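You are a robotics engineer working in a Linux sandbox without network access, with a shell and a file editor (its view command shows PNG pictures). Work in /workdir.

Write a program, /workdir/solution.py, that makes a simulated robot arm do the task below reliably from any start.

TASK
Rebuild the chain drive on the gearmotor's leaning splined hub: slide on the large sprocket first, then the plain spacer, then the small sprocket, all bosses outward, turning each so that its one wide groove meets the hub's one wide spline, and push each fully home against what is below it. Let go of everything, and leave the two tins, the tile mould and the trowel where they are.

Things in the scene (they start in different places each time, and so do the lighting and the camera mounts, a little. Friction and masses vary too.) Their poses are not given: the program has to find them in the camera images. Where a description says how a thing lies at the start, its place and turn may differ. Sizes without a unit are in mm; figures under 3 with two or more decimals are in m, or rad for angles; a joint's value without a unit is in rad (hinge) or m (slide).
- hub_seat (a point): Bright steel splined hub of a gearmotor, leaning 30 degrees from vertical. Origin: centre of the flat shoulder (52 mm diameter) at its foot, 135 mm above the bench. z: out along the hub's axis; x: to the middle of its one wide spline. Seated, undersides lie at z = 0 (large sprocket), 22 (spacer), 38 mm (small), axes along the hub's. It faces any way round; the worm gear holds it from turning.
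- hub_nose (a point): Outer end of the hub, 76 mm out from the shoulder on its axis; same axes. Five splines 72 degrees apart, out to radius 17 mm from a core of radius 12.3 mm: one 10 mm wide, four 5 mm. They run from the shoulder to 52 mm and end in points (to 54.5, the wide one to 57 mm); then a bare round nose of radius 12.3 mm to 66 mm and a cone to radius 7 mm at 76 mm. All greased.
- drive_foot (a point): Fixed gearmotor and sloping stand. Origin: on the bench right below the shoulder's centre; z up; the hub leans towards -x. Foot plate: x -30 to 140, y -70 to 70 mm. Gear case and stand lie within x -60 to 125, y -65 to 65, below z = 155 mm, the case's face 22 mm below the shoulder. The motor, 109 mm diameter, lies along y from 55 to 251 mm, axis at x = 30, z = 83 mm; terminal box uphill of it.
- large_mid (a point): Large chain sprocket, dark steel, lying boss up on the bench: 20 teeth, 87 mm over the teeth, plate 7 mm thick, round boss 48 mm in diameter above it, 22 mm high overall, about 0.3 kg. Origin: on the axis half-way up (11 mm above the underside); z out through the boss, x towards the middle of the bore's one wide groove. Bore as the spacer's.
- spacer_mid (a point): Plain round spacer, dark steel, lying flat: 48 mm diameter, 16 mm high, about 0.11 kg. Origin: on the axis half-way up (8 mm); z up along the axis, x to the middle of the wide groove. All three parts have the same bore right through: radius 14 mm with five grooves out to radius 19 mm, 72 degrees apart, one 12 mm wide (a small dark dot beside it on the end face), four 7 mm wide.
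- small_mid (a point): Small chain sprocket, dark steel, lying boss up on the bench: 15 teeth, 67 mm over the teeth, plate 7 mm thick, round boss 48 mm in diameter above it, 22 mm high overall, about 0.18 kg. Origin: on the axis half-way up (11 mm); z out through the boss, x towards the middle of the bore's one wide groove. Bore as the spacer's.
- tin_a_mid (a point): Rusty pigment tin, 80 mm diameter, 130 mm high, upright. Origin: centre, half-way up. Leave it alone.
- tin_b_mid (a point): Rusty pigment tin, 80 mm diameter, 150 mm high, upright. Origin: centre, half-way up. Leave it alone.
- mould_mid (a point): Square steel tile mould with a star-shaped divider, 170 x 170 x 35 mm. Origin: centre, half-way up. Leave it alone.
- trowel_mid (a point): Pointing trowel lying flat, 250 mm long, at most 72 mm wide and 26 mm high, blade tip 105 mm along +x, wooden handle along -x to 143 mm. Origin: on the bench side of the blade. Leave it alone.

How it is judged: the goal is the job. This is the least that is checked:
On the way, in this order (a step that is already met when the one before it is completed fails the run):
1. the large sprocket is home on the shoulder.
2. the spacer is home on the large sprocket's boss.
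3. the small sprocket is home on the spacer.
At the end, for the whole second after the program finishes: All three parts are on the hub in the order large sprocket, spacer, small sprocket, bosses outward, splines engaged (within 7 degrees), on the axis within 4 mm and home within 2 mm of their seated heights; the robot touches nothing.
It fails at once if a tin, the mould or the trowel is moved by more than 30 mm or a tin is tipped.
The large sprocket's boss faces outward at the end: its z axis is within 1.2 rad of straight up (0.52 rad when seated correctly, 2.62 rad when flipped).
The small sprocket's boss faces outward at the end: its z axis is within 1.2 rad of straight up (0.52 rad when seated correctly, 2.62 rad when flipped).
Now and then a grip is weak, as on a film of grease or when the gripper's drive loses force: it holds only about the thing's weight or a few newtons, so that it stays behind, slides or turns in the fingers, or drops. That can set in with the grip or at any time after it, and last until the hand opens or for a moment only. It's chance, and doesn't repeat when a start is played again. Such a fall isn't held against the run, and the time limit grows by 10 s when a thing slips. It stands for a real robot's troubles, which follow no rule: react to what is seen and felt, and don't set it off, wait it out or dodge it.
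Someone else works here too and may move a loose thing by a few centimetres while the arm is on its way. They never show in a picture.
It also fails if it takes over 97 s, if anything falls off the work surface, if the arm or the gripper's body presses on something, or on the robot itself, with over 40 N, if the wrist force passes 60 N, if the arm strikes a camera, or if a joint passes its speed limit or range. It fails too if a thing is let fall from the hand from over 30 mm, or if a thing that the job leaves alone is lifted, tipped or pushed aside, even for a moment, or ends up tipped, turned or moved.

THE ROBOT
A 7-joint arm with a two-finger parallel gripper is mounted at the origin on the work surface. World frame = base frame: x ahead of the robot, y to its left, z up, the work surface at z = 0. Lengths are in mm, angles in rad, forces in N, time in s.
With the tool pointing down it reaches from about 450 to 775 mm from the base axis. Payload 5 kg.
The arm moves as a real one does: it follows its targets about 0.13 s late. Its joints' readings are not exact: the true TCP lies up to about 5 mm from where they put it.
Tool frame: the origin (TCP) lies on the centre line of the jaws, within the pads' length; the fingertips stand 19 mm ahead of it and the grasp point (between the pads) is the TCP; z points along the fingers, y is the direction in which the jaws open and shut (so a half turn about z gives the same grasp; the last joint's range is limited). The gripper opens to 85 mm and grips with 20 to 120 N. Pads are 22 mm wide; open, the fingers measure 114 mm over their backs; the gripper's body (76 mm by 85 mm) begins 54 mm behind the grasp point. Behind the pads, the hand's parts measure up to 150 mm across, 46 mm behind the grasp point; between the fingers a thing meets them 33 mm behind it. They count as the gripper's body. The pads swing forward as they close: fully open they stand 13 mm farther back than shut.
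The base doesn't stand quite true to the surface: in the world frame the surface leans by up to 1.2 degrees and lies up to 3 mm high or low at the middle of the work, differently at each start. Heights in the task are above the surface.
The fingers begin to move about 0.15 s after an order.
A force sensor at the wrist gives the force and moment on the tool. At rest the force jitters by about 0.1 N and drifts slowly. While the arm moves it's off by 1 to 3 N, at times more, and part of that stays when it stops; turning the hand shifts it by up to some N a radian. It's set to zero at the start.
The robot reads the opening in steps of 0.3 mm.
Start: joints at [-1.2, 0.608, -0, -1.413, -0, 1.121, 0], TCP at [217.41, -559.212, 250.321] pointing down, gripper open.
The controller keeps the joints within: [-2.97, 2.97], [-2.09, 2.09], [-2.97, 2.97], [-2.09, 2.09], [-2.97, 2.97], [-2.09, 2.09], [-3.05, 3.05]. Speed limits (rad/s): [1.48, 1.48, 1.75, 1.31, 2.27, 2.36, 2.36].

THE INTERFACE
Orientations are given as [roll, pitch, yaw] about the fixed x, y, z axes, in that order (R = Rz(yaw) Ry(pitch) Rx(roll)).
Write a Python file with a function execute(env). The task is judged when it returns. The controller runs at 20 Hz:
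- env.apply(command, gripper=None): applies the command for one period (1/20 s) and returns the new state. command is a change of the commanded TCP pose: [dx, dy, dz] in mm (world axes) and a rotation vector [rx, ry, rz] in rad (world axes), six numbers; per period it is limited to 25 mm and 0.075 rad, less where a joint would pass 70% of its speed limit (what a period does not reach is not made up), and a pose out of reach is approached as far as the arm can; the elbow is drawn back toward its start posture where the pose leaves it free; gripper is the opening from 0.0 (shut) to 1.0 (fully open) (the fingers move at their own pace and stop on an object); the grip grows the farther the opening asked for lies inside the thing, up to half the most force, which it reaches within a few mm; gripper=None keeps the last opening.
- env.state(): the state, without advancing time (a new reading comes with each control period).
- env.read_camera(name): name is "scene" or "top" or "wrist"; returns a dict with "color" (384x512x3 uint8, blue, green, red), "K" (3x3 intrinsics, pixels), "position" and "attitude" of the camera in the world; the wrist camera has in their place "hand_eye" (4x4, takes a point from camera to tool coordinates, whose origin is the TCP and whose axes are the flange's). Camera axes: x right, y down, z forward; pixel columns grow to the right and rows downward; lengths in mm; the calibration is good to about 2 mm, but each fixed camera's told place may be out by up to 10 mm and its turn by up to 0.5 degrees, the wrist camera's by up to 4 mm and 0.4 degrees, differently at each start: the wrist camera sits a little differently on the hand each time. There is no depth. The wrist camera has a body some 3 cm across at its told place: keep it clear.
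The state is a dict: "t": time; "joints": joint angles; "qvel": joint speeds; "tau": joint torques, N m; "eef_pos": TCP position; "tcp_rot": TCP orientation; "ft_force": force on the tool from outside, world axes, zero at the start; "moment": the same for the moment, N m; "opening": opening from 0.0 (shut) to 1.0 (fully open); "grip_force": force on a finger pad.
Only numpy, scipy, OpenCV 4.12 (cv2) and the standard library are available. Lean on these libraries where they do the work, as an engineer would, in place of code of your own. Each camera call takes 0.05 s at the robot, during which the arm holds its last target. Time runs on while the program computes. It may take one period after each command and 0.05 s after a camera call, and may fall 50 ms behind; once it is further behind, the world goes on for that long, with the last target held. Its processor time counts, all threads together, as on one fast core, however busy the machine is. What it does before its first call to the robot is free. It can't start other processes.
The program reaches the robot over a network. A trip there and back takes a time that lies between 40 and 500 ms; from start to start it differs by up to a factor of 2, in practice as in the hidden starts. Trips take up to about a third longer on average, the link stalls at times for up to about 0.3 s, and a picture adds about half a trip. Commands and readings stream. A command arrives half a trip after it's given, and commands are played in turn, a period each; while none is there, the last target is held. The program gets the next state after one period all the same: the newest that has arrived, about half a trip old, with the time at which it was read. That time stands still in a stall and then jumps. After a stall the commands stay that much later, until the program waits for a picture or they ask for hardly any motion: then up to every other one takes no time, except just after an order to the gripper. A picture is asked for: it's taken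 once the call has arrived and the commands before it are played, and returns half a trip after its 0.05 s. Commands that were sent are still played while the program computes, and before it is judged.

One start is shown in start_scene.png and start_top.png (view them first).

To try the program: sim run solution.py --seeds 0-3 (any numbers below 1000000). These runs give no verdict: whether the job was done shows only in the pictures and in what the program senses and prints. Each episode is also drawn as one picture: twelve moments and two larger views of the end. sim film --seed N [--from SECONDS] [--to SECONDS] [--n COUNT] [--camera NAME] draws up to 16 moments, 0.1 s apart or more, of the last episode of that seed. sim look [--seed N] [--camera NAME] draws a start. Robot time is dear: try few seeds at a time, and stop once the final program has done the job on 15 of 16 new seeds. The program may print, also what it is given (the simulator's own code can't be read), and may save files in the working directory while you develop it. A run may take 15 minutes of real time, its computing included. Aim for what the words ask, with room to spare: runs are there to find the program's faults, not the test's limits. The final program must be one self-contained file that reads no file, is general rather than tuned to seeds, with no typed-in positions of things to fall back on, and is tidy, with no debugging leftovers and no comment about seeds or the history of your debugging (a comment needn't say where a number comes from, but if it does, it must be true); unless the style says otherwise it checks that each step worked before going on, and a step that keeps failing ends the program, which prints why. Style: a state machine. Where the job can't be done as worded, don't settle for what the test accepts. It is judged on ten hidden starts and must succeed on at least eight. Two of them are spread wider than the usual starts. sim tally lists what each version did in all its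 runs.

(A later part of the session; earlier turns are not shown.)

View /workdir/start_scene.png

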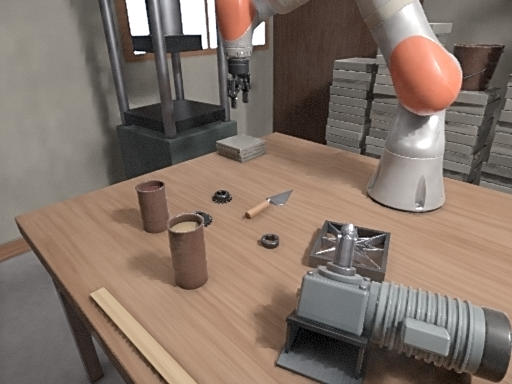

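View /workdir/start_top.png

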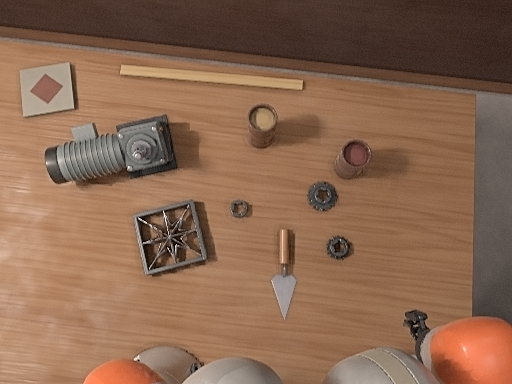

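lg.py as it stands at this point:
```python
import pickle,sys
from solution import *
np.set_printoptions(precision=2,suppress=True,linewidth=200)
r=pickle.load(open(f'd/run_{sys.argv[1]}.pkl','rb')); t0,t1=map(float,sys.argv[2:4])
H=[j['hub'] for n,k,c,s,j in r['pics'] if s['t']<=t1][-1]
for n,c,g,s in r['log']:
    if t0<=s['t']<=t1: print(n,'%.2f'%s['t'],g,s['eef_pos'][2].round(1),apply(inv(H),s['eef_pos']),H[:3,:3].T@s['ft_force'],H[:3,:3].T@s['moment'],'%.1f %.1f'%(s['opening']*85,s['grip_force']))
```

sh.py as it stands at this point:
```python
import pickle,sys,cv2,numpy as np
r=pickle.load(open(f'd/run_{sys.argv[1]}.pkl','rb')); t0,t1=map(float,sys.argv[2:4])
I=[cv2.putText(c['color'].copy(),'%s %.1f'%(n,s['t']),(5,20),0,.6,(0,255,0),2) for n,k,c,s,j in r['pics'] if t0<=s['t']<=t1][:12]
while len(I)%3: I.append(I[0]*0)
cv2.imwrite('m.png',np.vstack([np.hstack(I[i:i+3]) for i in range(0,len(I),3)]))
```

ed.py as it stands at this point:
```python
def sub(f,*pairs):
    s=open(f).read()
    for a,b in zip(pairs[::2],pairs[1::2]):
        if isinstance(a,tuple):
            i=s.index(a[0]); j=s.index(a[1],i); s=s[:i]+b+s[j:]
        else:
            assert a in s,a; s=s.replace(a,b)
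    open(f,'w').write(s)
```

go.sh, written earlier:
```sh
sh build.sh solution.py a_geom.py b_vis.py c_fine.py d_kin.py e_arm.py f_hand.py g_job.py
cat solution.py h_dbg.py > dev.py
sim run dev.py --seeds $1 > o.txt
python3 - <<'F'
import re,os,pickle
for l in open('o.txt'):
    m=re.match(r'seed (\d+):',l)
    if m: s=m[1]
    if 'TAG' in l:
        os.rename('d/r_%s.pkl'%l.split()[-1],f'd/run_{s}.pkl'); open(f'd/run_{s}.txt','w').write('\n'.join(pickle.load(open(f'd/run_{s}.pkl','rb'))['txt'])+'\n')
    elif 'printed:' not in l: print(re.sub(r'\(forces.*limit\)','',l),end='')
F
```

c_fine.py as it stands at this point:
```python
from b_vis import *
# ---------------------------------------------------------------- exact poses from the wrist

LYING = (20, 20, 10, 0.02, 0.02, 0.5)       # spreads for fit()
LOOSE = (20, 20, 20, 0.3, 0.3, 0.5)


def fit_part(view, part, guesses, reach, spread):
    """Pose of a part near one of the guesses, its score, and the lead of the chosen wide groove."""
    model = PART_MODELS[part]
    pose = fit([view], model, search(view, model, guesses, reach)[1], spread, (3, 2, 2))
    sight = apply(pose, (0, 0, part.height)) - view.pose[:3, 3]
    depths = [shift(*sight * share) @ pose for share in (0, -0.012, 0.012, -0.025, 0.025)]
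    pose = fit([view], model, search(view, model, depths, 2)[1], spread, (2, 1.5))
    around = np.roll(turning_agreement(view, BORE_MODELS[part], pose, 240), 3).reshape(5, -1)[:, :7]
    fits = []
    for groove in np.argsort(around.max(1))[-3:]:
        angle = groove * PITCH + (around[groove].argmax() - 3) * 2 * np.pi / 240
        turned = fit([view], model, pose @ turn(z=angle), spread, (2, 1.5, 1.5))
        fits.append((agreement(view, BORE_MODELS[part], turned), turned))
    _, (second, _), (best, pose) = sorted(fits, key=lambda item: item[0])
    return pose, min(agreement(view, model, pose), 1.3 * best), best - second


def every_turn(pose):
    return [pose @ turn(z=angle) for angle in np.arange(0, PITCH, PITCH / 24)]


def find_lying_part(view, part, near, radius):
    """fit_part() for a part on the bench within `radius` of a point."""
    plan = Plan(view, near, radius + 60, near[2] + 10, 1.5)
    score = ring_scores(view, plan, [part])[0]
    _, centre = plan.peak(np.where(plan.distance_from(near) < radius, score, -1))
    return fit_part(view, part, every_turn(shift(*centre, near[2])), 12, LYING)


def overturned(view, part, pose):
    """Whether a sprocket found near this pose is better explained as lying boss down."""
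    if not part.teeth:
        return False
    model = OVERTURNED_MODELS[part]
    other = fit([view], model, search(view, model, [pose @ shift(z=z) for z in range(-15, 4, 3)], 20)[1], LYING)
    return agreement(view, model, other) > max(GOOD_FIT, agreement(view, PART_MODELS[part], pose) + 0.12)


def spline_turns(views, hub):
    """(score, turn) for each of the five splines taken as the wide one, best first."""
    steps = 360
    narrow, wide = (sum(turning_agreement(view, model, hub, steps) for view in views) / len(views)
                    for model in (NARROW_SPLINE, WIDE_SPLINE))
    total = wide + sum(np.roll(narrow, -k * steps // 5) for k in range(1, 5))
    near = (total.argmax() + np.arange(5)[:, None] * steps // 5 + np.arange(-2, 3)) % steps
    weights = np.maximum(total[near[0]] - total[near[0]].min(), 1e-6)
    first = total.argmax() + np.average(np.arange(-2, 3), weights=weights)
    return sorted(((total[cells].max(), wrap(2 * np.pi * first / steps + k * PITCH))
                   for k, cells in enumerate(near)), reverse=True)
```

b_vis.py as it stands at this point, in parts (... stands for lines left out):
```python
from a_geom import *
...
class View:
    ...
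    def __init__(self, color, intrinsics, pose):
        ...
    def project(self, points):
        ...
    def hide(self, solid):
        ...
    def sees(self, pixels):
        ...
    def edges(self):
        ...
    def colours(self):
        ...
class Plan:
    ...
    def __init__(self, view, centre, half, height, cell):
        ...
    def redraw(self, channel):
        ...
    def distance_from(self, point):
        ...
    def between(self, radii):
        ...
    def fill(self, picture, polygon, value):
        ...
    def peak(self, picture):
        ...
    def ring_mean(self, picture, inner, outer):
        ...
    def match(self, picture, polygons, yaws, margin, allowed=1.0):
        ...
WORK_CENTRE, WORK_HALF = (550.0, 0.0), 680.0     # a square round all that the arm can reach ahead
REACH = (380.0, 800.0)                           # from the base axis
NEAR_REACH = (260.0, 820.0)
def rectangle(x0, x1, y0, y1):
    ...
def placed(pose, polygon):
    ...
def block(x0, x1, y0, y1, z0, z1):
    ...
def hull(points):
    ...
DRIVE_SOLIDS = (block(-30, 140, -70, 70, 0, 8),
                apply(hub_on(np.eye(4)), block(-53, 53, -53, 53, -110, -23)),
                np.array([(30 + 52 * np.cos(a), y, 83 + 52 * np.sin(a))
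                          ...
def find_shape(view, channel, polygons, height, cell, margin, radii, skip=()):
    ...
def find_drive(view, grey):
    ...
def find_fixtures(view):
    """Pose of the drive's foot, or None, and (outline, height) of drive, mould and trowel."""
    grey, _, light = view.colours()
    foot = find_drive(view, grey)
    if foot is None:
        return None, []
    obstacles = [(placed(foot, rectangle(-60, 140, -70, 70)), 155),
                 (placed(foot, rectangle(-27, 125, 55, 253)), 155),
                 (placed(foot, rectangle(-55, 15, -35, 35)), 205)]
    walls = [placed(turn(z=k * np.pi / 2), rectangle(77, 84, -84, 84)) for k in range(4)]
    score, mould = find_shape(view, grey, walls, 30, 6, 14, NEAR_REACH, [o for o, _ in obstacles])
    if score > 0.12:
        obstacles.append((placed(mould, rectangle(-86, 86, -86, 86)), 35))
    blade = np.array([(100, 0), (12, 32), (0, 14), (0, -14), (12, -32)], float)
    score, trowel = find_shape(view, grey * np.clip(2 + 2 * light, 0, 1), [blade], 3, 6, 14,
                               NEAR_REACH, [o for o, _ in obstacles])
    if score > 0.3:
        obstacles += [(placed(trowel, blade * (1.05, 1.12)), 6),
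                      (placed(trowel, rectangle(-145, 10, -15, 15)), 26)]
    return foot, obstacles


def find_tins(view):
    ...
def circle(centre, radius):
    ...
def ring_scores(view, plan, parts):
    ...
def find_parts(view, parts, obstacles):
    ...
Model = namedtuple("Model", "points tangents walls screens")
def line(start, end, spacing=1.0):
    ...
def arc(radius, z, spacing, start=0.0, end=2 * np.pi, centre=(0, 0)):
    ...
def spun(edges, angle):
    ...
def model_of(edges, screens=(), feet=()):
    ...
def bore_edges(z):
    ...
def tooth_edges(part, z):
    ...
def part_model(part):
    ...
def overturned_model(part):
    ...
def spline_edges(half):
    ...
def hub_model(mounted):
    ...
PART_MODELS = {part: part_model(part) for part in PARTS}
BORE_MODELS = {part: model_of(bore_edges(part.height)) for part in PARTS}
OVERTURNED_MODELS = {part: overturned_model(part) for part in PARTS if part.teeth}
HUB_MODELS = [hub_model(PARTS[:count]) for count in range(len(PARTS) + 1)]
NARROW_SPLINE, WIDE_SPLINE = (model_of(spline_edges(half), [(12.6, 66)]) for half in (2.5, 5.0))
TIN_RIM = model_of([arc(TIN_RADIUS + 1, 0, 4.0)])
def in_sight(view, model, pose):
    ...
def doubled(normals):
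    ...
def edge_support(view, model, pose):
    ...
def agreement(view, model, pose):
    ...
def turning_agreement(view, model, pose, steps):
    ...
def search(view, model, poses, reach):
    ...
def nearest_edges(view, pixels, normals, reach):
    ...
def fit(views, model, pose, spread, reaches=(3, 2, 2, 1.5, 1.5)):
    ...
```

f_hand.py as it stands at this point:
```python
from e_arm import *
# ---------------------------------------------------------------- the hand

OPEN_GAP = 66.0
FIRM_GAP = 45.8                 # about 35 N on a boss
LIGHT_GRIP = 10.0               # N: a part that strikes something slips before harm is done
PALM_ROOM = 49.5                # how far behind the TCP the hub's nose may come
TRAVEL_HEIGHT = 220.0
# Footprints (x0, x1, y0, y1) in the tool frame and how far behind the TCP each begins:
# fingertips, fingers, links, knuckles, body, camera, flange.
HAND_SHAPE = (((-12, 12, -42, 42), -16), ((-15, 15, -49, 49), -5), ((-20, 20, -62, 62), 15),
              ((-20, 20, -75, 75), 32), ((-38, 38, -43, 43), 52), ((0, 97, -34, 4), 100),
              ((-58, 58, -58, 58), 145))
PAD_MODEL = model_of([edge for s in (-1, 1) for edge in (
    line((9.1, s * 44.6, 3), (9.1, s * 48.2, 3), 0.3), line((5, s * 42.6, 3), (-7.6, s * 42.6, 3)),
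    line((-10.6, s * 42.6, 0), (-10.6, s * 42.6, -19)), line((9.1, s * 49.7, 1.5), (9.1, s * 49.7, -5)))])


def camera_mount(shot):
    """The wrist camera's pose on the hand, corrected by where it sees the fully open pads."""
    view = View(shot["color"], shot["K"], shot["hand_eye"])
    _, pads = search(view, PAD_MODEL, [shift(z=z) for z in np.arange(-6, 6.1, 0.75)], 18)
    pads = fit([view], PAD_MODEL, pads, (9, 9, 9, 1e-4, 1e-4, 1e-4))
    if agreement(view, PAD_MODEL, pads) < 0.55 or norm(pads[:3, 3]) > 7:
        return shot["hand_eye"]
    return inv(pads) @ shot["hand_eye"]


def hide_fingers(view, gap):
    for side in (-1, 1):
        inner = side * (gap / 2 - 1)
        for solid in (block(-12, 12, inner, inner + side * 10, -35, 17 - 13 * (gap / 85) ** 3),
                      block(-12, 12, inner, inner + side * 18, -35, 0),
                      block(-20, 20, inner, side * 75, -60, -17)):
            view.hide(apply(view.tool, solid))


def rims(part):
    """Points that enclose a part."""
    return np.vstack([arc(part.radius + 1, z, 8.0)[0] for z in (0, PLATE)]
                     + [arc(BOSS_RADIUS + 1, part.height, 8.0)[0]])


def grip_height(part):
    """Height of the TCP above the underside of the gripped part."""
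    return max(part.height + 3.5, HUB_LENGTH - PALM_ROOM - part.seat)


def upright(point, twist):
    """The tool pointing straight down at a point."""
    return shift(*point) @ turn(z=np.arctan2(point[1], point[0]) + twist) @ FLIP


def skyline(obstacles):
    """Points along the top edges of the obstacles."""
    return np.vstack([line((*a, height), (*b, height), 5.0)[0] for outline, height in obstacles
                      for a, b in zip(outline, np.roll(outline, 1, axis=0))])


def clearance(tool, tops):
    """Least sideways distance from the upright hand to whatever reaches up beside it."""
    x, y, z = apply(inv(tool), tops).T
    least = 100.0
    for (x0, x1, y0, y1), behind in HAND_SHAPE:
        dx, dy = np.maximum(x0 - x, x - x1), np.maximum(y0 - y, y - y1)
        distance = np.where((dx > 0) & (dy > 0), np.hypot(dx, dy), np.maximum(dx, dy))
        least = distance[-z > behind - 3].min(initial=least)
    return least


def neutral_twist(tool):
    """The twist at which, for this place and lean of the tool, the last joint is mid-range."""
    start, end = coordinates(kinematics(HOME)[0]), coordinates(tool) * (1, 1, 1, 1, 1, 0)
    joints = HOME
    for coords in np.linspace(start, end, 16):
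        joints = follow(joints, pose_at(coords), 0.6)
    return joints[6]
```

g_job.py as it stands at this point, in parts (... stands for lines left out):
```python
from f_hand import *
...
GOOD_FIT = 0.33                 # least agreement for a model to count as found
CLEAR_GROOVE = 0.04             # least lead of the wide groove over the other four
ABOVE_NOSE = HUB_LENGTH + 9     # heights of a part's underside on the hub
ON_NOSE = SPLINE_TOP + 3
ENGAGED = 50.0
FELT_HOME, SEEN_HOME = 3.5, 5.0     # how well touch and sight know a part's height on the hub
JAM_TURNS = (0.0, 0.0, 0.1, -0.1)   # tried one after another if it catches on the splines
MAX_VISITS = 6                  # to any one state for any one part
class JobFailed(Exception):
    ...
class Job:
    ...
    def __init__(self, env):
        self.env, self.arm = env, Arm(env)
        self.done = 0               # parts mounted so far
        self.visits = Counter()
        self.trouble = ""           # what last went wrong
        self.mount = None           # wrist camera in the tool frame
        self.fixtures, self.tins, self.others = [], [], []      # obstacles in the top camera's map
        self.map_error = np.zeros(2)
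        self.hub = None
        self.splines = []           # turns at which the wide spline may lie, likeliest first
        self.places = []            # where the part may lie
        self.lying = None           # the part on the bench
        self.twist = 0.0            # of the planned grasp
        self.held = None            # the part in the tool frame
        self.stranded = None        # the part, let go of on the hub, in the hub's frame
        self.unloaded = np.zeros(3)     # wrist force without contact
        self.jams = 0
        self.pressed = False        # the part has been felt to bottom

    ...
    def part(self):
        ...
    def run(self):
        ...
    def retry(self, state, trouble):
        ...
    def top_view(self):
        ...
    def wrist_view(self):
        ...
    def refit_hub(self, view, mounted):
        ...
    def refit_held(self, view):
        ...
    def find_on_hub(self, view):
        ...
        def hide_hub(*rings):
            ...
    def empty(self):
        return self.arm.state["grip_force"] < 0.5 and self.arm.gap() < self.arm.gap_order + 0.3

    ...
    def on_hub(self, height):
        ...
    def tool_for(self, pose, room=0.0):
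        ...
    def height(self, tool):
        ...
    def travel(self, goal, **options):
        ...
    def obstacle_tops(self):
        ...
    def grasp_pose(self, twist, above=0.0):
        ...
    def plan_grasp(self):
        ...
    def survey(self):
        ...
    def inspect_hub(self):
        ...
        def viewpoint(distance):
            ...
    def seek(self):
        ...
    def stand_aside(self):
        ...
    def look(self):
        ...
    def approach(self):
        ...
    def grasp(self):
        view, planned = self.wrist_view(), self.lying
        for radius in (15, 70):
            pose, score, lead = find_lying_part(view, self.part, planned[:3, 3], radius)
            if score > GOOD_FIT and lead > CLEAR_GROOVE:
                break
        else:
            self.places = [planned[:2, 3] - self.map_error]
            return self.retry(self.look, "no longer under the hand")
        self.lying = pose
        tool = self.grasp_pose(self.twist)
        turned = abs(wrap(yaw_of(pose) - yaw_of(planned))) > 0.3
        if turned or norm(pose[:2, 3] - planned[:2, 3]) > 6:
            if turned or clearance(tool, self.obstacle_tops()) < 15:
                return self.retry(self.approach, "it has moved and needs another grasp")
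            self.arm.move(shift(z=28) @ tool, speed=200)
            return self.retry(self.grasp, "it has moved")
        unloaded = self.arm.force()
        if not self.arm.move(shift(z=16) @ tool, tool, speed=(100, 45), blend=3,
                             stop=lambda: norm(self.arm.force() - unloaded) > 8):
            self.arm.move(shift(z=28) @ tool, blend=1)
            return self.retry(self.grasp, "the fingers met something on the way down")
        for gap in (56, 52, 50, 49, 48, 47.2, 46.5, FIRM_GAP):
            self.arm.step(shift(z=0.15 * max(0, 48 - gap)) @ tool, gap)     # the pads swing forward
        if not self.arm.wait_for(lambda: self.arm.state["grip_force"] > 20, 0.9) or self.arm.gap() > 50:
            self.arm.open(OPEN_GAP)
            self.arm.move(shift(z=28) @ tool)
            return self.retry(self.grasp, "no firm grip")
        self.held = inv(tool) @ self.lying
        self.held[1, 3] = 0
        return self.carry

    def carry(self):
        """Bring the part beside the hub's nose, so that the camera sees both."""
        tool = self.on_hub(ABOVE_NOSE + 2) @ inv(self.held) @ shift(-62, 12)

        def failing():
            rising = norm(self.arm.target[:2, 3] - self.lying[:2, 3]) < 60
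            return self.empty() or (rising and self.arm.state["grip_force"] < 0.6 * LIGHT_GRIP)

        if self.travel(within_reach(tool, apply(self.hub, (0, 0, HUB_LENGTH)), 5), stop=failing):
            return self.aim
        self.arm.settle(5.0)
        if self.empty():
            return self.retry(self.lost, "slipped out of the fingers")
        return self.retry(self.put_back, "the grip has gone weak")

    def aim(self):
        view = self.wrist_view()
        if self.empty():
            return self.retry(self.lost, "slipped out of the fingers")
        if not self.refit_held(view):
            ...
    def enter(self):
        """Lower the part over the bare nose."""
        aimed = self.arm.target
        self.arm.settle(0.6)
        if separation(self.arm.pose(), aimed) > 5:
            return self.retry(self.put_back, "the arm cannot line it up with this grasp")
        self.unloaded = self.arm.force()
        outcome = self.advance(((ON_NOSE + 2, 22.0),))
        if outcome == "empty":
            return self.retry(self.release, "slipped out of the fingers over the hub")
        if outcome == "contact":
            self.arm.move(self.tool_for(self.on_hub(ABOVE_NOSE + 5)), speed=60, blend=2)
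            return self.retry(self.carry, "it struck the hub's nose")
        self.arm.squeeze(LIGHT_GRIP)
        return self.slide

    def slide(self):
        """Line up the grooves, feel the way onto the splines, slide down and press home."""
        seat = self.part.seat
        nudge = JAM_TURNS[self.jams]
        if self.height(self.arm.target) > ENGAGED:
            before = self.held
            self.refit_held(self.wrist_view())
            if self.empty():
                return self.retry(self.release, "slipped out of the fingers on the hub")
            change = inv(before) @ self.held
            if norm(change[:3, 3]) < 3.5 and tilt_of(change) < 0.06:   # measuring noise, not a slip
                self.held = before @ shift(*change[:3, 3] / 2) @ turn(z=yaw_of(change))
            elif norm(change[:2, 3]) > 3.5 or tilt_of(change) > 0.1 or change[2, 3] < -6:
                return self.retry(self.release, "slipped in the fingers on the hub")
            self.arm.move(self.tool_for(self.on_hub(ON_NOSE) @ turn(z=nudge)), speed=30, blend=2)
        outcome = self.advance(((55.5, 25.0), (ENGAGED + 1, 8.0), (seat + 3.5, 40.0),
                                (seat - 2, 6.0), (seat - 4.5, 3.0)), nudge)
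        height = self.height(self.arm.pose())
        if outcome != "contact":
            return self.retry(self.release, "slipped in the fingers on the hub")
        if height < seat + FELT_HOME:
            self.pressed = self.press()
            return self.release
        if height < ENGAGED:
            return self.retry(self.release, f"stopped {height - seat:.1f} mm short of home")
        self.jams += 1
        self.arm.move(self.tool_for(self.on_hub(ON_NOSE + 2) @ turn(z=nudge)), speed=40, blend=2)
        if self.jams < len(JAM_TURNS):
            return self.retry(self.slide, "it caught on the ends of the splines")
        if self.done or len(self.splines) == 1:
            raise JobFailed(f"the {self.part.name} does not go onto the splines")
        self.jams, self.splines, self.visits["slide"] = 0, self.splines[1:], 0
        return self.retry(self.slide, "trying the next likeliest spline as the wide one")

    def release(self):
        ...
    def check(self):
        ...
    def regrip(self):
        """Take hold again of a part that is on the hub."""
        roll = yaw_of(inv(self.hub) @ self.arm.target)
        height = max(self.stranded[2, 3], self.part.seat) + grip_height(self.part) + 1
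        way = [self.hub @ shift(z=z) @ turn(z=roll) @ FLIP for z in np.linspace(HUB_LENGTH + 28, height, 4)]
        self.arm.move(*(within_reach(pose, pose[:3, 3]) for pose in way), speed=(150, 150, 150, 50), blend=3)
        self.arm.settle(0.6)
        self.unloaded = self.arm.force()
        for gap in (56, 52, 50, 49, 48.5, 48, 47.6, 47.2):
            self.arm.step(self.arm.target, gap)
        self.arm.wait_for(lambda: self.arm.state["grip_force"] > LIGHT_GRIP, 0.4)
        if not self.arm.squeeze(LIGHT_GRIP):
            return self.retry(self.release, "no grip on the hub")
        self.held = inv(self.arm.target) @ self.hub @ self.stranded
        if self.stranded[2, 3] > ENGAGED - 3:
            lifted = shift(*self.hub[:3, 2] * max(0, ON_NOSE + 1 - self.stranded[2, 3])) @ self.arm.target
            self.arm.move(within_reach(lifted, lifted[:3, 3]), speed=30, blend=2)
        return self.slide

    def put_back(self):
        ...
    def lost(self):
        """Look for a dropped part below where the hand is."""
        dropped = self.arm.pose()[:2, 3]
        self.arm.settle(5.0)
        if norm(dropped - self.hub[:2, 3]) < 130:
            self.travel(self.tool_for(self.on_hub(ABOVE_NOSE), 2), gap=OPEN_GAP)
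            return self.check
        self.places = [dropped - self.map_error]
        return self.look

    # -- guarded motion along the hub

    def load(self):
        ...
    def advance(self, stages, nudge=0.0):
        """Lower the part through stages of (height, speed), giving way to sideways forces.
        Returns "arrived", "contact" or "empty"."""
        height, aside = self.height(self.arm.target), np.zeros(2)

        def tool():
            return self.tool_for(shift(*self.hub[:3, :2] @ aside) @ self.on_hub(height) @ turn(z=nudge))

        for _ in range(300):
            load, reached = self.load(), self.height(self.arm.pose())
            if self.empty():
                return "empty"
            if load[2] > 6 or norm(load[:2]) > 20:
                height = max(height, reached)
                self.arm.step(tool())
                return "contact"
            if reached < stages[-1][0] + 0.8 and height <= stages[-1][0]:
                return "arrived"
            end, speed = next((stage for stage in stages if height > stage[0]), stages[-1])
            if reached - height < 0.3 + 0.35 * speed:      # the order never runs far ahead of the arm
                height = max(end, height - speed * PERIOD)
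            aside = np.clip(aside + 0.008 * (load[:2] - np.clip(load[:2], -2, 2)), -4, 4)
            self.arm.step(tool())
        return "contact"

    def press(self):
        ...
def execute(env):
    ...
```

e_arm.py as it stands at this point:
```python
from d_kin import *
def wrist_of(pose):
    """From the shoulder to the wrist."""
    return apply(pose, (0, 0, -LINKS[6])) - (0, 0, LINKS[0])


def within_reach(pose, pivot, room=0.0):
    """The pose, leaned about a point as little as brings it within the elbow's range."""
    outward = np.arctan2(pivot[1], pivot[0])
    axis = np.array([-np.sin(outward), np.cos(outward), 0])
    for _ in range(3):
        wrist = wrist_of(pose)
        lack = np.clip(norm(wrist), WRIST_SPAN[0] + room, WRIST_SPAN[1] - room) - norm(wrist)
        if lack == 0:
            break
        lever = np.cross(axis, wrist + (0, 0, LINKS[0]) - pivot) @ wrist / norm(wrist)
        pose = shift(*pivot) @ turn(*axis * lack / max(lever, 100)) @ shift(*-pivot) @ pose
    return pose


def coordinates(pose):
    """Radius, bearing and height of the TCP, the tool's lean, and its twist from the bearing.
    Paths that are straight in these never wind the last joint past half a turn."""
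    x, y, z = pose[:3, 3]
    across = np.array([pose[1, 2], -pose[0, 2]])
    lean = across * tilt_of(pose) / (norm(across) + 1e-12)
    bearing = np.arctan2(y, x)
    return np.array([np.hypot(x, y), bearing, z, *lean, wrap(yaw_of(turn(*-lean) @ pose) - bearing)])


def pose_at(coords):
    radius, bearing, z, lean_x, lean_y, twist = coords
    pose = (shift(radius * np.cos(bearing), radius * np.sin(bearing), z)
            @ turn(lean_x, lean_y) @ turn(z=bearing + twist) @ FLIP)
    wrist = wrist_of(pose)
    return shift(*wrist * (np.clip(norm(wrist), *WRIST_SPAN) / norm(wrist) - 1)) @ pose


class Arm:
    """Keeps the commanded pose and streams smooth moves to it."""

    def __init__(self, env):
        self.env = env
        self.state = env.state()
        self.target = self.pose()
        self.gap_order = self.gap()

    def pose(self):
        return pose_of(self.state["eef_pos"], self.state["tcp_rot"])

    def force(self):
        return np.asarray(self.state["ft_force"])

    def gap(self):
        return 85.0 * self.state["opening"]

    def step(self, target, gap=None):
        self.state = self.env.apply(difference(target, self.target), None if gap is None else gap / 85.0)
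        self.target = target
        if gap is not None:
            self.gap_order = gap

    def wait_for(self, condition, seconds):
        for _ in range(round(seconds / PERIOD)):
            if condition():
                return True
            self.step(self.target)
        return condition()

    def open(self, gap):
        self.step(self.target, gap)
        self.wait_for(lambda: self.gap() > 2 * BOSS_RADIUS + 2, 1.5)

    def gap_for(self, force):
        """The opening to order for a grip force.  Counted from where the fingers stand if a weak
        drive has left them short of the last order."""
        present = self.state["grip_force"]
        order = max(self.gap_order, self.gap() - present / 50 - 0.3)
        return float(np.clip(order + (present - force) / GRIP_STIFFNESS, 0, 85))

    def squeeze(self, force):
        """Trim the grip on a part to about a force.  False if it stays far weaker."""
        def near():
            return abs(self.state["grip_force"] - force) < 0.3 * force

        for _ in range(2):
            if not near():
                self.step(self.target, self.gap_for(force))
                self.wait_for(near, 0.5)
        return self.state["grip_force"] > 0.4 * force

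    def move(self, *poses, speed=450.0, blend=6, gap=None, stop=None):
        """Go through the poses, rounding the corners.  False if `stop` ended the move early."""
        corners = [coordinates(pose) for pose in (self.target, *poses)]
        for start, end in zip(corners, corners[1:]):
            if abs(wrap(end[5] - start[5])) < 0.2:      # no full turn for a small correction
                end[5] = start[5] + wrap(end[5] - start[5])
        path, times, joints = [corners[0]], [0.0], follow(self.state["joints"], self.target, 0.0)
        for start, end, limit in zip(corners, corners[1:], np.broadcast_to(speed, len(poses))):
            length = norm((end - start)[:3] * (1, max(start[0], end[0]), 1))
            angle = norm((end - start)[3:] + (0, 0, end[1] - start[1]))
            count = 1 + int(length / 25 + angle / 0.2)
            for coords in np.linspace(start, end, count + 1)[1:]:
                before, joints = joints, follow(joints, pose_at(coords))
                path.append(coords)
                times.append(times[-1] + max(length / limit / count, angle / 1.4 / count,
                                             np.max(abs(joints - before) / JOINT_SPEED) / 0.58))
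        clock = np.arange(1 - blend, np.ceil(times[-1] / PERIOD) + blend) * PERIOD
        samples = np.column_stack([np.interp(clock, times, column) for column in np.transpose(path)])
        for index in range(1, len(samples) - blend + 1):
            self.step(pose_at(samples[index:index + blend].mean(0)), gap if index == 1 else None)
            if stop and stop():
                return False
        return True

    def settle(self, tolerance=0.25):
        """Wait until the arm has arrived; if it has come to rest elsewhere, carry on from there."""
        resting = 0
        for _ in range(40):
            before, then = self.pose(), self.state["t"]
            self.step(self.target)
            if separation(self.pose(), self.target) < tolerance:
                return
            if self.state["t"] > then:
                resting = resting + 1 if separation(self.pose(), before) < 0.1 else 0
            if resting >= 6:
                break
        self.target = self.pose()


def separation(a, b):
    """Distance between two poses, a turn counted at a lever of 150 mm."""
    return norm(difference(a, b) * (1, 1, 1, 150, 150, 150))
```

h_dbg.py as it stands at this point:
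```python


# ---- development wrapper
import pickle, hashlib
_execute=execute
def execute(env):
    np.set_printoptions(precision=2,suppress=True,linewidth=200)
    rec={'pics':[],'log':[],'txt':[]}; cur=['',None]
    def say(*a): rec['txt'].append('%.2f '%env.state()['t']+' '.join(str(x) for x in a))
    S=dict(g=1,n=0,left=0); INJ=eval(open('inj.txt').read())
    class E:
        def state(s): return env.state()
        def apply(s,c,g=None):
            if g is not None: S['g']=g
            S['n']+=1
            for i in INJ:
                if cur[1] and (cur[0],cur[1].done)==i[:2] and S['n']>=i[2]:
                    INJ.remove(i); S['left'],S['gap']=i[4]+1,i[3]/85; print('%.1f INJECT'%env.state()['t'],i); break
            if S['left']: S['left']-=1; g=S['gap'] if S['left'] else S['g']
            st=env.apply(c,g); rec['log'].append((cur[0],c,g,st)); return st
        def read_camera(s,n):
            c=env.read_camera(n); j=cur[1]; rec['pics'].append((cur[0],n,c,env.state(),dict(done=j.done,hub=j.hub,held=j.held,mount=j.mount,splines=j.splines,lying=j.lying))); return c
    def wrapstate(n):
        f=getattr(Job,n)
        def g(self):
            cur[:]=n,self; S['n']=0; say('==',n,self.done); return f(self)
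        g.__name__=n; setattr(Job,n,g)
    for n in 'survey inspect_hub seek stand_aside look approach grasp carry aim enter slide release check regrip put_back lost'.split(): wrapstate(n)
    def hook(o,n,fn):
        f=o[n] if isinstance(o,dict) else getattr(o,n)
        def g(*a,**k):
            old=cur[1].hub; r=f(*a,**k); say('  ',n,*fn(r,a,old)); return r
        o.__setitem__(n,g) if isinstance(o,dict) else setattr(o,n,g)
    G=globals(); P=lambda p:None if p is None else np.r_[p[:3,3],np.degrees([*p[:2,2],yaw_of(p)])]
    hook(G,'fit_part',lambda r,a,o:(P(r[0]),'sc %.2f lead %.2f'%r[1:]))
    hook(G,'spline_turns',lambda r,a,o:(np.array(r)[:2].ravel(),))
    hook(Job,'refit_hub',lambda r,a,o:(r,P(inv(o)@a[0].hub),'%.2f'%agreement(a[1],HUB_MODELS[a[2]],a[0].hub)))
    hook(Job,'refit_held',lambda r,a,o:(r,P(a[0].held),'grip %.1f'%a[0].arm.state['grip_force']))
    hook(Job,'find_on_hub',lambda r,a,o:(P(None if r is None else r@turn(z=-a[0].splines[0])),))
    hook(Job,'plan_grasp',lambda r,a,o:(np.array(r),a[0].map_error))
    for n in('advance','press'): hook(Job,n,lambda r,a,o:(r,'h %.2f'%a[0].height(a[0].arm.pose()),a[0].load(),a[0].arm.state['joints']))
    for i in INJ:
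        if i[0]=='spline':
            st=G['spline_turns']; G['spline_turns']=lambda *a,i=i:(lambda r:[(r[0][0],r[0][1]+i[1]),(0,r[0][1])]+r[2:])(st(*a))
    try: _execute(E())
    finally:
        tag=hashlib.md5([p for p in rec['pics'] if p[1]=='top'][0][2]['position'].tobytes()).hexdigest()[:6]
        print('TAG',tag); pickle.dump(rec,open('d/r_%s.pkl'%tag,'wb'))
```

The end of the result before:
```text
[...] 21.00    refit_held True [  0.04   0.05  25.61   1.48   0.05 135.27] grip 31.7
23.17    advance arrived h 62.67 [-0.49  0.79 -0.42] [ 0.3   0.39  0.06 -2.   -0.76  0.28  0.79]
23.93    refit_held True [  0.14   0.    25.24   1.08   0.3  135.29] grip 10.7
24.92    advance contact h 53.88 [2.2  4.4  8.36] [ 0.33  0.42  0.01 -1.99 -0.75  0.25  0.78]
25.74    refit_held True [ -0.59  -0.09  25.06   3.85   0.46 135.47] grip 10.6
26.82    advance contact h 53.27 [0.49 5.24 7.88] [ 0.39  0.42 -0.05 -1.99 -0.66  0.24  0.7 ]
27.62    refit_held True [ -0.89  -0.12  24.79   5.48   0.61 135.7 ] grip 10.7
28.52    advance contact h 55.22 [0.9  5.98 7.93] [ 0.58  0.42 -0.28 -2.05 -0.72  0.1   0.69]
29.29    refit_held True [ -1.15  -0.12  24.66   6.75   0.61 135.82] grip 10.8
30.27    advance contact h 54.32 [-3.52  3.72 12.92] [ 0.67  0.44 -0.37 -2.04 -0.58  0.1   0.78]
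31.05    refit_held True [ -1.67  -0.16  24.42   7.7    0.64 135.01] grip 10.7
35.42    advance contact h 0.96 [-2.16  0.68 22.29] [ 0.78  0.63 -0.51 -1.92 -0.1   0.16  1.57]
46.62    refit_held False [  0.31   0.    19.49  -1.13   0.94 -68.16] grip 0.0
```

```bash
cd /workdir; python3 lg.py 18 43.3 49.1 | awk 'NR%4==0 || $3!="None"' | cut -c1-130; python3 lg.py 18 48.6 49.1; python3 lg.py 18 12.5 13.5 | cut -c1-130;python3 lg.py 8 45.9 46.3; python3 lg.py 10 10.6 11;  python3 sh.py 18 40 50
```

View /workdir/m.png

```text
carry 43.47 0.5623529411764705 39.0 [-207.08 -554.01    8.6 ] [-2.54 -0.38 -3.7 ] [ 0.01 -0.   -0.01] 46.4 32.6
carry 43.52 0.5623529411764705 53.2 [-199.67 -553.87   20.69] [-1.8  -0.25 -3.51] [ 0.01 -0.   -0.01] 46.4 32.6
carry 43.58 0.5623529411764705 72.3 [-189.73 -553.86   37.05] [-3.07 -0.1  -4.07] [0.01 0.01 0.01] 46.4 32.6
carry 43.62 0.5623529411764705 85.2 [-183.02 -553.85   47.99] [-1.81 -0.59 -4.08] [-0.01 -0.01  0.  ] 46.4 32.6
carry 43.67 0.5623529411764705 109.5 [-170.31 -553.87   68.75] [-0.8  -0.51 -1.97] [ 0.01 -0.01 -0.  ] 46.4 32.6
carry 43.67 0.5623529411764705 109.5 [-170.31 -553.87   68.75] [-0.8  -0.51 -1.97] [ 0.01 -0.01 -0.  ] 46.4 32.6
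carry 43.67 0.5623529411764705 109.5 [-170.31 -553.87   68.75] [-0.8  -0.51 -1.97] [ 0.01 -0.01 -0.  ] 46.4 32.6
carry 43.83 0.5623529411764705 174.3 [-136.12 -552.81  123.81] [ 0.4  -2.19  2.72] [-0.01  0.04  0.02] 47.9 0.0
carry 43.87 0.5623529411764705 188.7 [-127.97 -551.92  135.7 ] [ 3.76 -0.95  5.95] [-0.   -0.02 -0.01] 47.9 0.0
carry 43.92 0.5623529411764705 199.2 [-122.05 -551.01  144.35] [ 1.98 -0.76  2.8 ] [-0.03 -0.02  0.01] 47.9 0.0
carry 43.98 0.5623529411764705 207.8 [-116.93 -549.07  151.29] [-1.99 -2.39 -1.37] [-0.08  0.09  0.03] 47.9 0.0
carry 44.02 0.5623529411764705 216.9 [-110.02 -545.75  157.74] [ 0.31 -2.44  0.82] [-0.08  0.08  0.03] 47.9 0.0
carry 44.08 0.5623529411764705 227.4 [ -99.99 -539.6   163.89] [ 0.76 -2.14  2.48] [-0.09  0.07  0.03] 47.9 0.0
carry 44.13 0.5623529411764705 234.2 [ -91.25 -532.41  166.52] [2.53 1.91 2.19] [ 0.08 -0.03 -0.02] 47.9 0.0
carry 44.17 0.5623529411764705 237.8 [ -85.74 -527.15  167.39] [2.42 2.47 1.5 ] [ 0.13 -0.07 -0.07] 47.9 0.0
carry 44.23 0.5623529411764705 240.1 [ -82.09 -523.48  167.88] [1.57 1.77 0.47] [ 0.08 -0.02 -0.04] 47.9 0.0
carry 44.28 0.5623529411764705 241.3 [ -80.29 -521.54  168.16] [0.49 0.59 0.16] [0.03 0.03 0.  ] 47.9 0.0
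put_back 44.33 0.5623529411764705 241.7 [ -79.67 -520.84  168.24] [ 0.17 -0.39  0.32] [0.03 0.04 0.  ] 47.9 0.0
put_back 44.37 0.5623529411764705 241.8 [ -79.47 -520.6   168.27] [ 0.12 -0.32  0.14] [ 0.01  0.03 -0.01] 47.9 0.0
put_back 44.41 0.5623529411764705 241.9 [ -79.32 -520.44  168.29] [-0.03 -0.47  0.18] [0.03 0.05 0.  ] 47.9 0.0
put_back 44.48 0.5623529411764705 242.0 [ -79.29 -520.41  168.32] [0.42 0.17 0.54] [ 0.05  0.02 -0.  ] 47.9 0.0
put_back 44.53 0.5623529411764705 241.6 [ -79.84 -520.96  168.22] [1.12 0.04 0.7 ] [ 0.07  0.01 -0.02] 47.9 0.0
put_back 44.58 0.5623529411764705 240.4 [ -81.6  -522.71  167.92] [ 1.03  0.49 -0.37] [ 0.06 -0.   -0.01] 47.9 0.0
put_back 44.62 0.5623529411764705 239.0 [ -83.7  -524.76  167.53] [ 1.62  0.41 -0.08] [ 0.04 -0.01 -0.02] 47.9 0.0
put_back 44.66 0.5623529411764705 236.1 [ -87.42 -528.14  166.46] [ 2.04 -0.04  1.7 ] [0.04 0.   0.  ] 47.9 0.0
put_back 44.72 0.5623529411764705 229.1 [ -94.87 -533.79  162.78] [ 2.22 -0.6   2.61] [ 0.02  0.03 -0.02] 47.9 0.0
put_back 44.77 0.5623529411764705 217.8 [-104.88 -539.91  155.65] [ 3.14 -0.87  1.6 ] [-0.01  0.01 -0.  ] 47.9 0.0
put_back 44.82 0.5623529411764705 206.9 [-113.39 -544.09  148.13] [ 1.88 -0.86  1.71] [-0.03  0.04  0.01] 47.9 0.0
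put_back 44.87 0.5623529411764705 191.3 [-124.29 -548.27  136.48] [ 0.01 -2.63  0.82] [-0.06  0.02  0.04] 47.9 0.0
put_back 44.91 0.5623529411764705 177.0 [-133.35 -550.65  125.31] [ 0.19 -1.69  1.96] [-0.04  0.06  0.03] 47.9 0.0
put_back 44.94 0.5388235294117647 164.8 [-140.45 -551.94  115.27] [-0.47 -1.    1.35] [-0.04  0.04  0.02] 47.9 0.0
put_back 45.04 0.552736248001436 125.1 [-161.88 -553.56   81.85] [ 0.09 -1.99 -1.4 ] [0.   0.01 0.01] 47.9 0.0
put_back 45.28 None 67.7 [-192.25 -553.77   33.21] [-0.92 -0.63 -2.07] [-0.01 -0.01 -0.  ] 45.8 0.0
put_back 45.46 None 63.1 [-194.52 -553.94   29.19] [-0.17 -0.55  0.01] [ 0.  0. -0.] 47.0 0.0
put_back 45.62 0.5456061232242524 62.9 [-194.63 -554.     28.93] [-0.15 -0.5   0.02] [ 0.   -0.   -0.01] 47.0 0.0
put_back 45.67 None 62.8 [-194.63 -553.99   28.92] [ 0.13 -0.54 -0.01] [-0.   -0.01 -0.  ] 47.0 0.0
put_back 45.88 None 62.8 [-194.63 -553.99   28.9 ] [-0.29 -0.52 -0.03] [-0.01 -0.    0.  ] 47.0 0.0
put_back 46.02 None 62.8 [-194.63 -554.     28.91] [-0.04 -0.48 -0.17] [0.   0.01 0.  ] 46.4 0.0
put_back 46.69 None 62.8 [-194.64 -553.99   28.91] [-0.07 -0.46  0.  ] [-0.   -0.01  0.01] 46.4 0.0
put_back 46.92 None 62.5 [-194.77 -554.     28.61] [ 0.63 -0.24 -0.12] [-0.    0.    0.01] 46.4 0.0
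put_back 47.11 None 60.1 [-196.03 -554.02   26.56] [-0.19 -0.36  0.37] [ 0.01  0.01 -0.01] 46.4 0.0
put_back 47.33 None 56.9 [-197.7  -554.05   23.79] [-0.17 -0.55  0.25] [ 0.    0.   -0.01] 46.4 0.0
put_back 47.52 None 53.9 [-199.24 -554.08   21.22] [-0.29 -0.48 -0.11] [ 0.   -0.01  0.01] 46.4 0.0
put_back 47.73 None 50.9 [-200.77 -554.11   18.64] [ 0.18 -0.53 -0.19] [0.01 0.   0.  ] 46.4 0.0
put_back 47.92 None 47.9 [-202.31 -554.13   16.06] [ 0.27 -0.72 -0.  ] [-0.   -0.   -0.01] 46.4 0.0
put_back 48.12 None 44.9 [-203.86 -554.16   13.49] [-0.1  -0.99  0.19] [ 0.01 -0.   -0.01] 46.4 0.0
put_back 48.31 None 42.1 [-205.27 -554.19   11.14] [ 0.06 -0.36  0.41] [-0.  0.  0.] 46.4 0.0
put_back 48.49 None 39.4 [-206.68 -554.21    8.77] [ 0.09 -0.56  0.35] [ 0.01  0.01 -0.01] 46.4 0.0
put_back 48.73 None 35.9 [-208.47 -554.24    5.77] [ 0.09 -0.77  0.21] [ 0.01 -0.   -0.01] 46.4 0.0
put_back 48.92 None 33.2 [-209.81 -554.37    3.49] [ 9.01  2.87 21.51] [ 0.09  1.31 -0.25] 46.4 11.7
put_back 48.95 0.7764705882352941 33.0 [-209.92 -554.45    3.25] [12.62  4.24 31.72] [ 0.24  1.95 -0.4 ] 46.4 16.7
put_back 48.62 None 37.5 [-207.64 -554.22    7.16] [-0.2  -0.69  0.38] [ 0.02 -0.01  0.01] 46.4 0.0
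put_back 48.67 None 36.7 [-208.02 -554.22    6.51] [-0.1  -0.31  0.29] [ 0.01 -0.   -0.  ] 46.4 0.0
put_back 48.73 None 35.9 [-208.47 -554.24    5.77] [ 0.09 -0.77  0.21] [ 0.01 -0.   -0.01] 46.4 0.0
put_back 48.77 None 35.2 [-208.79 -554.25    5.23] [ 0.1  -1.08  0.74] [ 0.01 -0.   -0.02] 46.4 0.0
put_back 48.83 None 34.4 [-209.24 -554.25    4.48] [ 0.07 -0.65  0.35] [ 0.02 -0.01 -0.  ] 46.4 0.0
put_back 48.88 None 33.6 [-209.62 -554.26    3.84] [ 3.47 -0.1   7.42] [-0.1   0.39  0.01] 46.4 4.3
put_back 48.92 None 33.2 [-209.81 -554.37    3.49] [ 9.01  2.87 21.51] [ 0.09  1.31 -0.25] 46.4 11.7
put_back 48.95 0.7764705882352941 33.0 [-209.92 -554.45    3.25] [12.62  4.24 31.72] [ 0.24  1.95 -0.4 ] 46.4 16.7
grasp 12.51 None 35.0 [ -11.58 -290.41 -114.24] [0.9  0.09 0.97] [-0.02  0.06  0.01] 47.3 8.0
grasp 12.55 None 35.1 [ -11.52 -290.41 -114.17] [1.4  0.03 2.13] [0.01 0.16 0.01] 47.0 18.6
grasp 12.60 None 35.2 [ -11.46 -290.42 -114.09] [1.87 0.33 4.36] [0.03 0.27 0.  ] 46.4 30.8
carry 12.66 None 35.2 [ -11.45 -290.4  -114.07] [1.71 0.16 3.09] [-0.01  0.2   0.01] 46.4 31.3
carry 12.71 None 35.2 [ -11.46 -290.41 -114.07] [1.73 0.24 3.08] [0.   0.18 0.02] 46.4 31.3
carry 12.77 None 35.2 [ -11.45 -290.42 -114.07] [ 1.02 -0.02  1.1 ] [-0.02  0.01  0.02] 46.4 31.3
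carry 12.79 None 35.2 [ -11.44 -290.41 -114.09] [1.3  0.12 1.29] [-0.03  0.02  0.02] 46.4 31.4
carry 12.87 None 36.2 [ -11.08 -290.32 -113.06] [-1.24 -0.53 -4.26] [ 0.01 -0.01  0.01] 46.4 28.2
carry 12.92 None 39.7 [  -9.45 -290.24 -110.06] [-1.95  0.11 -3.92] [-0.03 -0.03  0.05] 46.7 14.2
carry 12.93 None 41.5 [  -8.53 -290.22 -108.49] [-2.07  0.03 -3.43] [-0.04 -0.02  0.04] 46.7 11.8
carry 12.97 None 47.7 [  -5.34 -290.14 -103.17] [-1.76 -0.41 -2.06] [ 0.01 -0.01 -0.01] 46.1 0.0
carry 13.07 None 70.0 [   6.28 -289.88  -84.13] [-0.87 -0.47 -3.45] [0.01 0.   0.01] 45.8 0.0
carry 13.10 None 81.1 [  12.11 -289.79  -74.61] [-1.72  1.01 -2.34] [ 0.01  0.01 -0.01] 45.8 0.0
carry 13.15 None 100.4 [  22.25 -289.54  -58.26] [-0.81 -0.32 -1.3 ] [ 0.   -0.01  0.  ] 45.8 0.0
carry 13.21 None 124.8 [  35.1  -289.3   -37.49] [2.87 0.76 2.39] [0.01 0.02 0.  ] 45.8 0.0
carry 13.23 None 134.3 [  40.23 -289.24  -29.46] [ 5.58 -0.22  4.97] [ 0.02 -0.03  0.01] 45.8 0.0
carry 13.32 None 152.2 [  49.57 -289.11  -14.23] [ 3.15 -0.03  2.71] [-0.01 -0.01 -0.  ] 45.8 0.0
carry 13.36 None 155.5 [  51.01 -289.02  -11.27] [1.45 0.03 1.56] [ 0.01  0.   -0.  ] 45.8 0.0
lost 13.36 None 155.5 [  51.01 -289.02  -11.27] [1.45 0.03 1.56] [ 0.01  0.   -0.  ] 45.8 0.0
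look 13.47 0.7764705882352941 158.2 [  52.02 -288.9    -8.67] [0.41 0.26 0.42] [-0.   -0.   -0.01] 45.8 0.0
look 13.50 None 158.5 [  52.08 -288.87   -8.44] [0.63 0.19 0.23] [ 0.01 -0.02  0.01] 45.8 0.0
carry 45.95 None 31.0 [-344.87 -454.68   75.66] [3.6  3.04 8.59] [ 0.37  0.28 -0.18] 46.4 32.1
carry 46.01 None 31.0 [-344.87 -454.68   75.65] [1.19 0.44 0.62] [-0.05 -0.05  0.05] 46.4 31.8
carry 46.02 None 31.0 [-344.89 -454.68   75.61] [1.55 1.6  2.91] [ 0.05  0.06 -0.01] 46.4 32.2
carry 46.08 None 31.0 [-344.87 -454.64   75.64] [-0.56  0.28 -1.96] [-0.08 -0.05  0.07] 46.4 31.9
carry 46.12 None 32.0 [-344.46 -454.45   76.56] [-1.65  1.43 -3.77] [0.03 0.01 0.02] 47.0 18.5
carry 46.20 None 38.3 [-341.42 -454.23   82.1 ] [-1.69  2.09 -3.73] [0.05 0.03 0.01] 47.0 8.9
carry 46.25 None 46.6 [-337.36 -454.22   89.35] [-0.97  0.98 -2.47] [ 0.01 -0.    0.02] 45.8 0.0
lost 46.30 None 58.5 [-331.39 -454.14   99.61] [-1.35  0.9  -2.68] [ 0.02 -0.01  0.02] 45.8 0.0
carry 10.62 None 31.7 [-278.   -398.53   38.88] [ 5.03  2.79 14.25] [ 0.42  0.51 -0.25] 46.4 34.1
carry 10.67 None 31.7 [-277.99 -398.53   38.88] [ 4.63  2.66 13.54] [ 0.4   0.47 -0.24] 46.4 34.4
carry 10.72 None 31.7 [-277.99 -398.51   38.92] [ 3.81  1.97 10.85] [ 0.34  0.38 -0.19] 46.4 34.3
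carry 10.76 None 32.2 [-277.81 -398.44   39.37] [-2.8  -0.15 -3.44] [ 0.02  0.01 -0.01] 46.4 34.1
carry 10.82 None 35.3 [-276.46 -398.23   42.14] [-2.64 -0.5  -3.5 ] [ 0.   -0.   -0.03] 46.4 29.9
carry 10.87 None 41.3 [-273.56 -398.1    47.37] [-3.99 -0.34 -2.95] [-0.02  0.1   0.04] 46.1 16.7
carry 10.91 None 48.9 [-269.81 -398.03   54.  ] [-1.99  0.6  -2.85] [-0.   -0.01  0.01] 45.8 0.0
lost 10.97 None 63.7 [-262.4  -397.92   66.86] [-1.43  1.07 -3.57] [ 0.   -0.    0.01] 45.8 0.0
```

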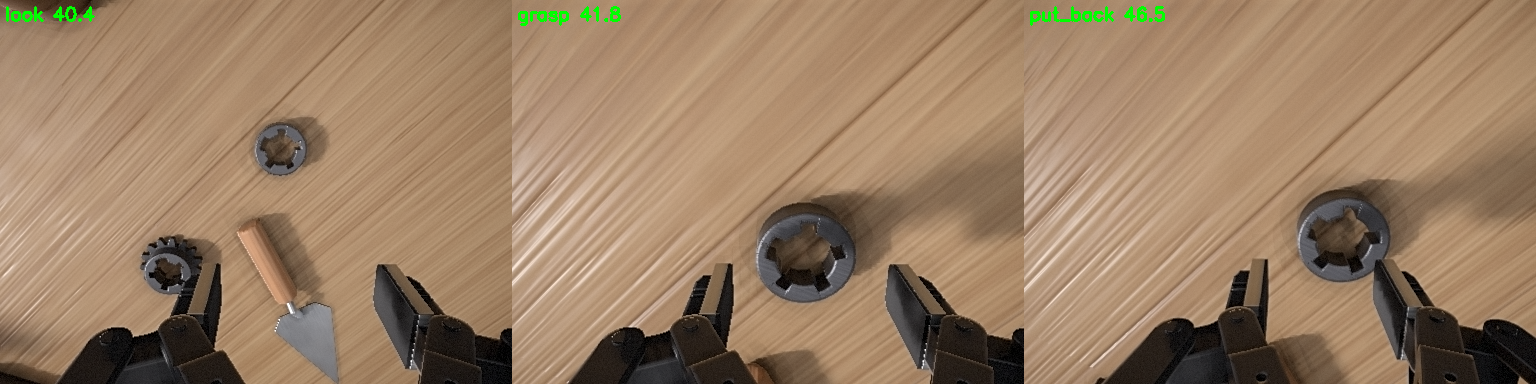

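```bash
cd /workdir; python3 - <<'E'
from ed import sub
sub('c_fine.py',"pose) + 0.12)","pose) + 0.05)")
sub('b_vis.py',("    obstacles = [(placed(foot, rectangle(-60","    walls ="),'''    obstacles = [(placed(foot, rectangle(-50, 140, -70, 70)), 155),
                 (placed(foot, rectangle(-27, 125, 55, 253)), 155),
                 (placed(foot, rectangle(-48, 0, -22, 22)), 205)]
''')
sub('f_hand.py',("# Footprints","PAD_MODEL"),'''# Footprints (x0, x1, y0, y1, padding) in the tool frame and how far behind the TCP each begins:
# fingertips, fingers, links, knuckles, body, camera, flange.
HAND_SHAPE = (((-12, 12, -42, 42, 0), -16), ((-15, 15, -49, 49, 0), -5), ((-20, 20, -62, 62, 0), 15),
              ((-20, 20, -75, 75, 0), 32), ((-28, 28, -33, 33, 10), 52), ((0, 97, -34, 4, 0), 100),
              ((0, 0, 0, 0, 56), 145))
''',"(x0, x1, y0, y1), behind","(x0, x1, y0, y1, padding), behind","np.maximum(dx, dy))\n","np.maximum(dx, dy)) - padding\n")
sub('g_job.py',
("            elif norm(change[:2, 3]) > 3.5","            self.arm.move(self.tool_for(self.on_hub(ON_NOSE) @"),"            self.aside = np.zeros(2)\n",
("        if height < seat + FELT_HOME:","        self.jams += 1"),'''        if height < seat + FELT_HOME:
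            self.splines[0] += nudge
            self.jams, self.pressed = 0, self.press()
            return self.release
        if height < ENGAGED - 1:
            self.arm.move(shift(*self.hub[:3, 2] * 0.5) @ self.arm.target, blend=1)
            self.arm.wait_for(lambda: self.load()[2] < 3, 0.5)
            return self.retry(self.slide, f"it stuck {height - seat:.0f} mm short of home")
''',
"        height, aside = self.height(self.arm.target), np.zeros(2)\n","        height = self.height(self.arm.target)\n",
"            return self.tool_for(shift(*self.hub[:3, :2] @ aside) @ self.on_hub(height) @ turn(z=nudge))","            aside = shift(*self.hub[:3, :2] @ self.aside)\n            return self.tool_for(aside @ self.on_hub(height) @ turn(z=nudge))",
"aside = np.clip(aside +","self.aside = np.clip(self.aside +",
"        self.jams = 0\n        self.pressed","        self.aside = np.zeros(2)    # how far the hand has given way across the hub's axis\n        self.jams = 0               # times the part has caught on the splines\n        self.pressed",
"self.unloaded = np.zeros(3)     #","self.unloaded = None        #",
"self.unloaded = self.arm.force()","self.unloaded, self.aside = self.arm.force(), np.zeros(2)",
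("        self.arm.squeeze(LIGHT_GRIP)\n        drop, speed","        unloaded = self.arm.force()\n        if not self.arm.move(shift(z=-drop)"),'''        self.arm.settle(5.0)
        self.arm.squeeze(LIGHT_GRIP)
        view = self.wrist_view()
        if self.empty():
            return self.retry(self.lost, "slipped out of the fingers")
        drop, speed = 22.0, 7.0
        if self.refit_held(view):
            lowest = apply(self.arm.target @ self.held, rims(self.part))[:, 2].min()
            drop, speed = min(37.0, lowest - self.lying[2, 3] - 3), 50.0
''',
"self.arm.gap() < self.arm.gap_order + 0.3","self.arm.gap() < max(47, self.arm.gap_order + 0.3)")
sub('e_arm.py',"            if not near():",'            if not near() and self.state["grip_force"] > 0:')
sub('h_dbg.py',"    try: _execute","""    if ('putback',) in INJ:
        aim=Job.aim
        def f(self): return self.put_back if self.visits['aim']==1 and self.done==0 else aim(self)
        f.__name__='aim'; Job.aim=f
    try: _execute""")
E
echo "[('putback',),('carry',1,8,47.72,30)]" > inj.txt; sh go.sh 18
echo "[('spline',0.55),('slide',0,3,52,3)]" > inj.txt; sh go.sh 19;  grep -hE "==|advance|refit_held|find_on" d/run_19.txt | sed -n 8,40p
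python3 - <<'E'
import pickle,cv2
p=[c for n,k,c,s,j in pickle.load(open('d/run_15.pkl','rb'))['pics']][-1]['color']; cv2.imwrite('m.png',cv2.resize(p[100:210,215:325],None,fx=4,fy=4,interpolation=cv2.INTER_CUBIC))
E
```

View /workdir/m.png

```text
seed 18: ran (74.23 s, 1.89 s of it while the program computed)
  peaks : {'wrist_N': 23.2, 'joint_speed': 0.59}; upsets: ['large was moved 35 mm at 8.2 s']
    30.7 s, large sprocket: home
    37.0 INJECT ('carry', 1, 8, 47.72, 30)
    37.6 s, spacer: the grip has gone weak
    39.0 s, spacer: slipped out of the fingers
    54.6 s, spacer: home
    72.7 s, small sprocket: home
    All three parts are home.
seed 18 drawn, picture: /workdir/pics/film_48_18.png
1 run
seed 19: ran (61.23 s, 1.8 s of it while the program computed)
  peaks : {'wrist_N': 26.81, 'joint_speed': 0.6}
    17.8 INJECT ('slide', 0, 3, 52, 3)
    18.5 s, large sprocket: it caught on the ends of the splines
    20.0 s, large sprocket: it caught on the ends of the splines
    21.4 s, large sprocket: it caught on the ends of the splines
    22.8 s, large sprocket: trying the next likeliest spline as the wide one
    28.6 s, large sprocket: home
    44.1 s, spacer: home
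    59.8 s, small sprocket: home
    All three parts are home.
seed 19 drawn, picture: /workdir/pics/film_49_19.png
1 run
13.18 == aim 0
13.75    refit_held True [ 0.02  0.07 26.83 -0.07  0.93 17.37] grip 31.8
14.30 == enter 0
16.25    advance arrived h 62.73 [-0.18  0.4   0.26] [ 0.54  0.43 -0.14 -1.91 -0.49  0.36  1.19]
17.28 == slide 0
17.74    refit_held True [-0.29 -0.15 26.65  0.41  1.39 16.97] grip 9.7
18.34    advance contact h 56.09 [ 0.39 -0.43 16.75] [ 0.58  0.45 -0.18 -1.91 -0.44  0.34  1.16]
18.54 == slide 0
18.89    refit_held True [-2.04  0.85 28.87 -3.36 -1.86 18.35] grip 6.2
19.76    advance contact h 54.73 [-2.78  1.61  9.89] [ 0.42  0.44 -0.05 -1.89 -0.3   0.35  0.95]
20.01 == slide 0
20.41    refit_held True [-2.44  0.89 28.51 -2.41 -2.06 18.79] grip 6.1
21.16    advance contact h 54.76 [-2.69  0.97 10.08] [ 0.43  0.44 -0.06 -1.89 -0.3   0.36  0.84]
21.39 == slide 0
21.79    refit_held True [-2.66  1.02 27.92 -1.77 -2.47 19.23] grip 6.0
22.53    advance contact h 54.78 [-3.2   1.8   8.93] [ 0.47  0.44 -0.12 -1.9  -0.22  0.33  0.96]
22.77 == slide 0
23.16    refit_held True [-3.22  1.21 28.74 -2.06 -2.85 19.72] grip 5.8
26.85    advance contact h -1.20 [-1.23 -0.29  8.12] [ 0.49  0.57 -0.18 -1.87 -0.08  0.2   1.27]
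26.85 == release 0
27.86 == check 0
28.63    find_on_hub [ 0.    0.    0.28 -0.   -0.   -0.  ]
28.63 == seek 1
28.93 == look 1
31.45 == approach 1
32.38 == grasp 1
34.04 == carry 1
36.40 == aim 1
36.93    refit_held True [ -0.25   0.06  20.19  -0.05   0.78 164.28] grip 32.9
37.44 == enter 1
38.93    advance arrived h 62.69 [ 0.13 -0.72  0.55] [ 0.45  0.44 -0.03 -1.93 -0.65  0.33 -0.68]
39.74 == slide 1
39.98    refit_held True [  1.16  -0.11  18.18  -1.66   0.83 164.65] grip 9.7
```

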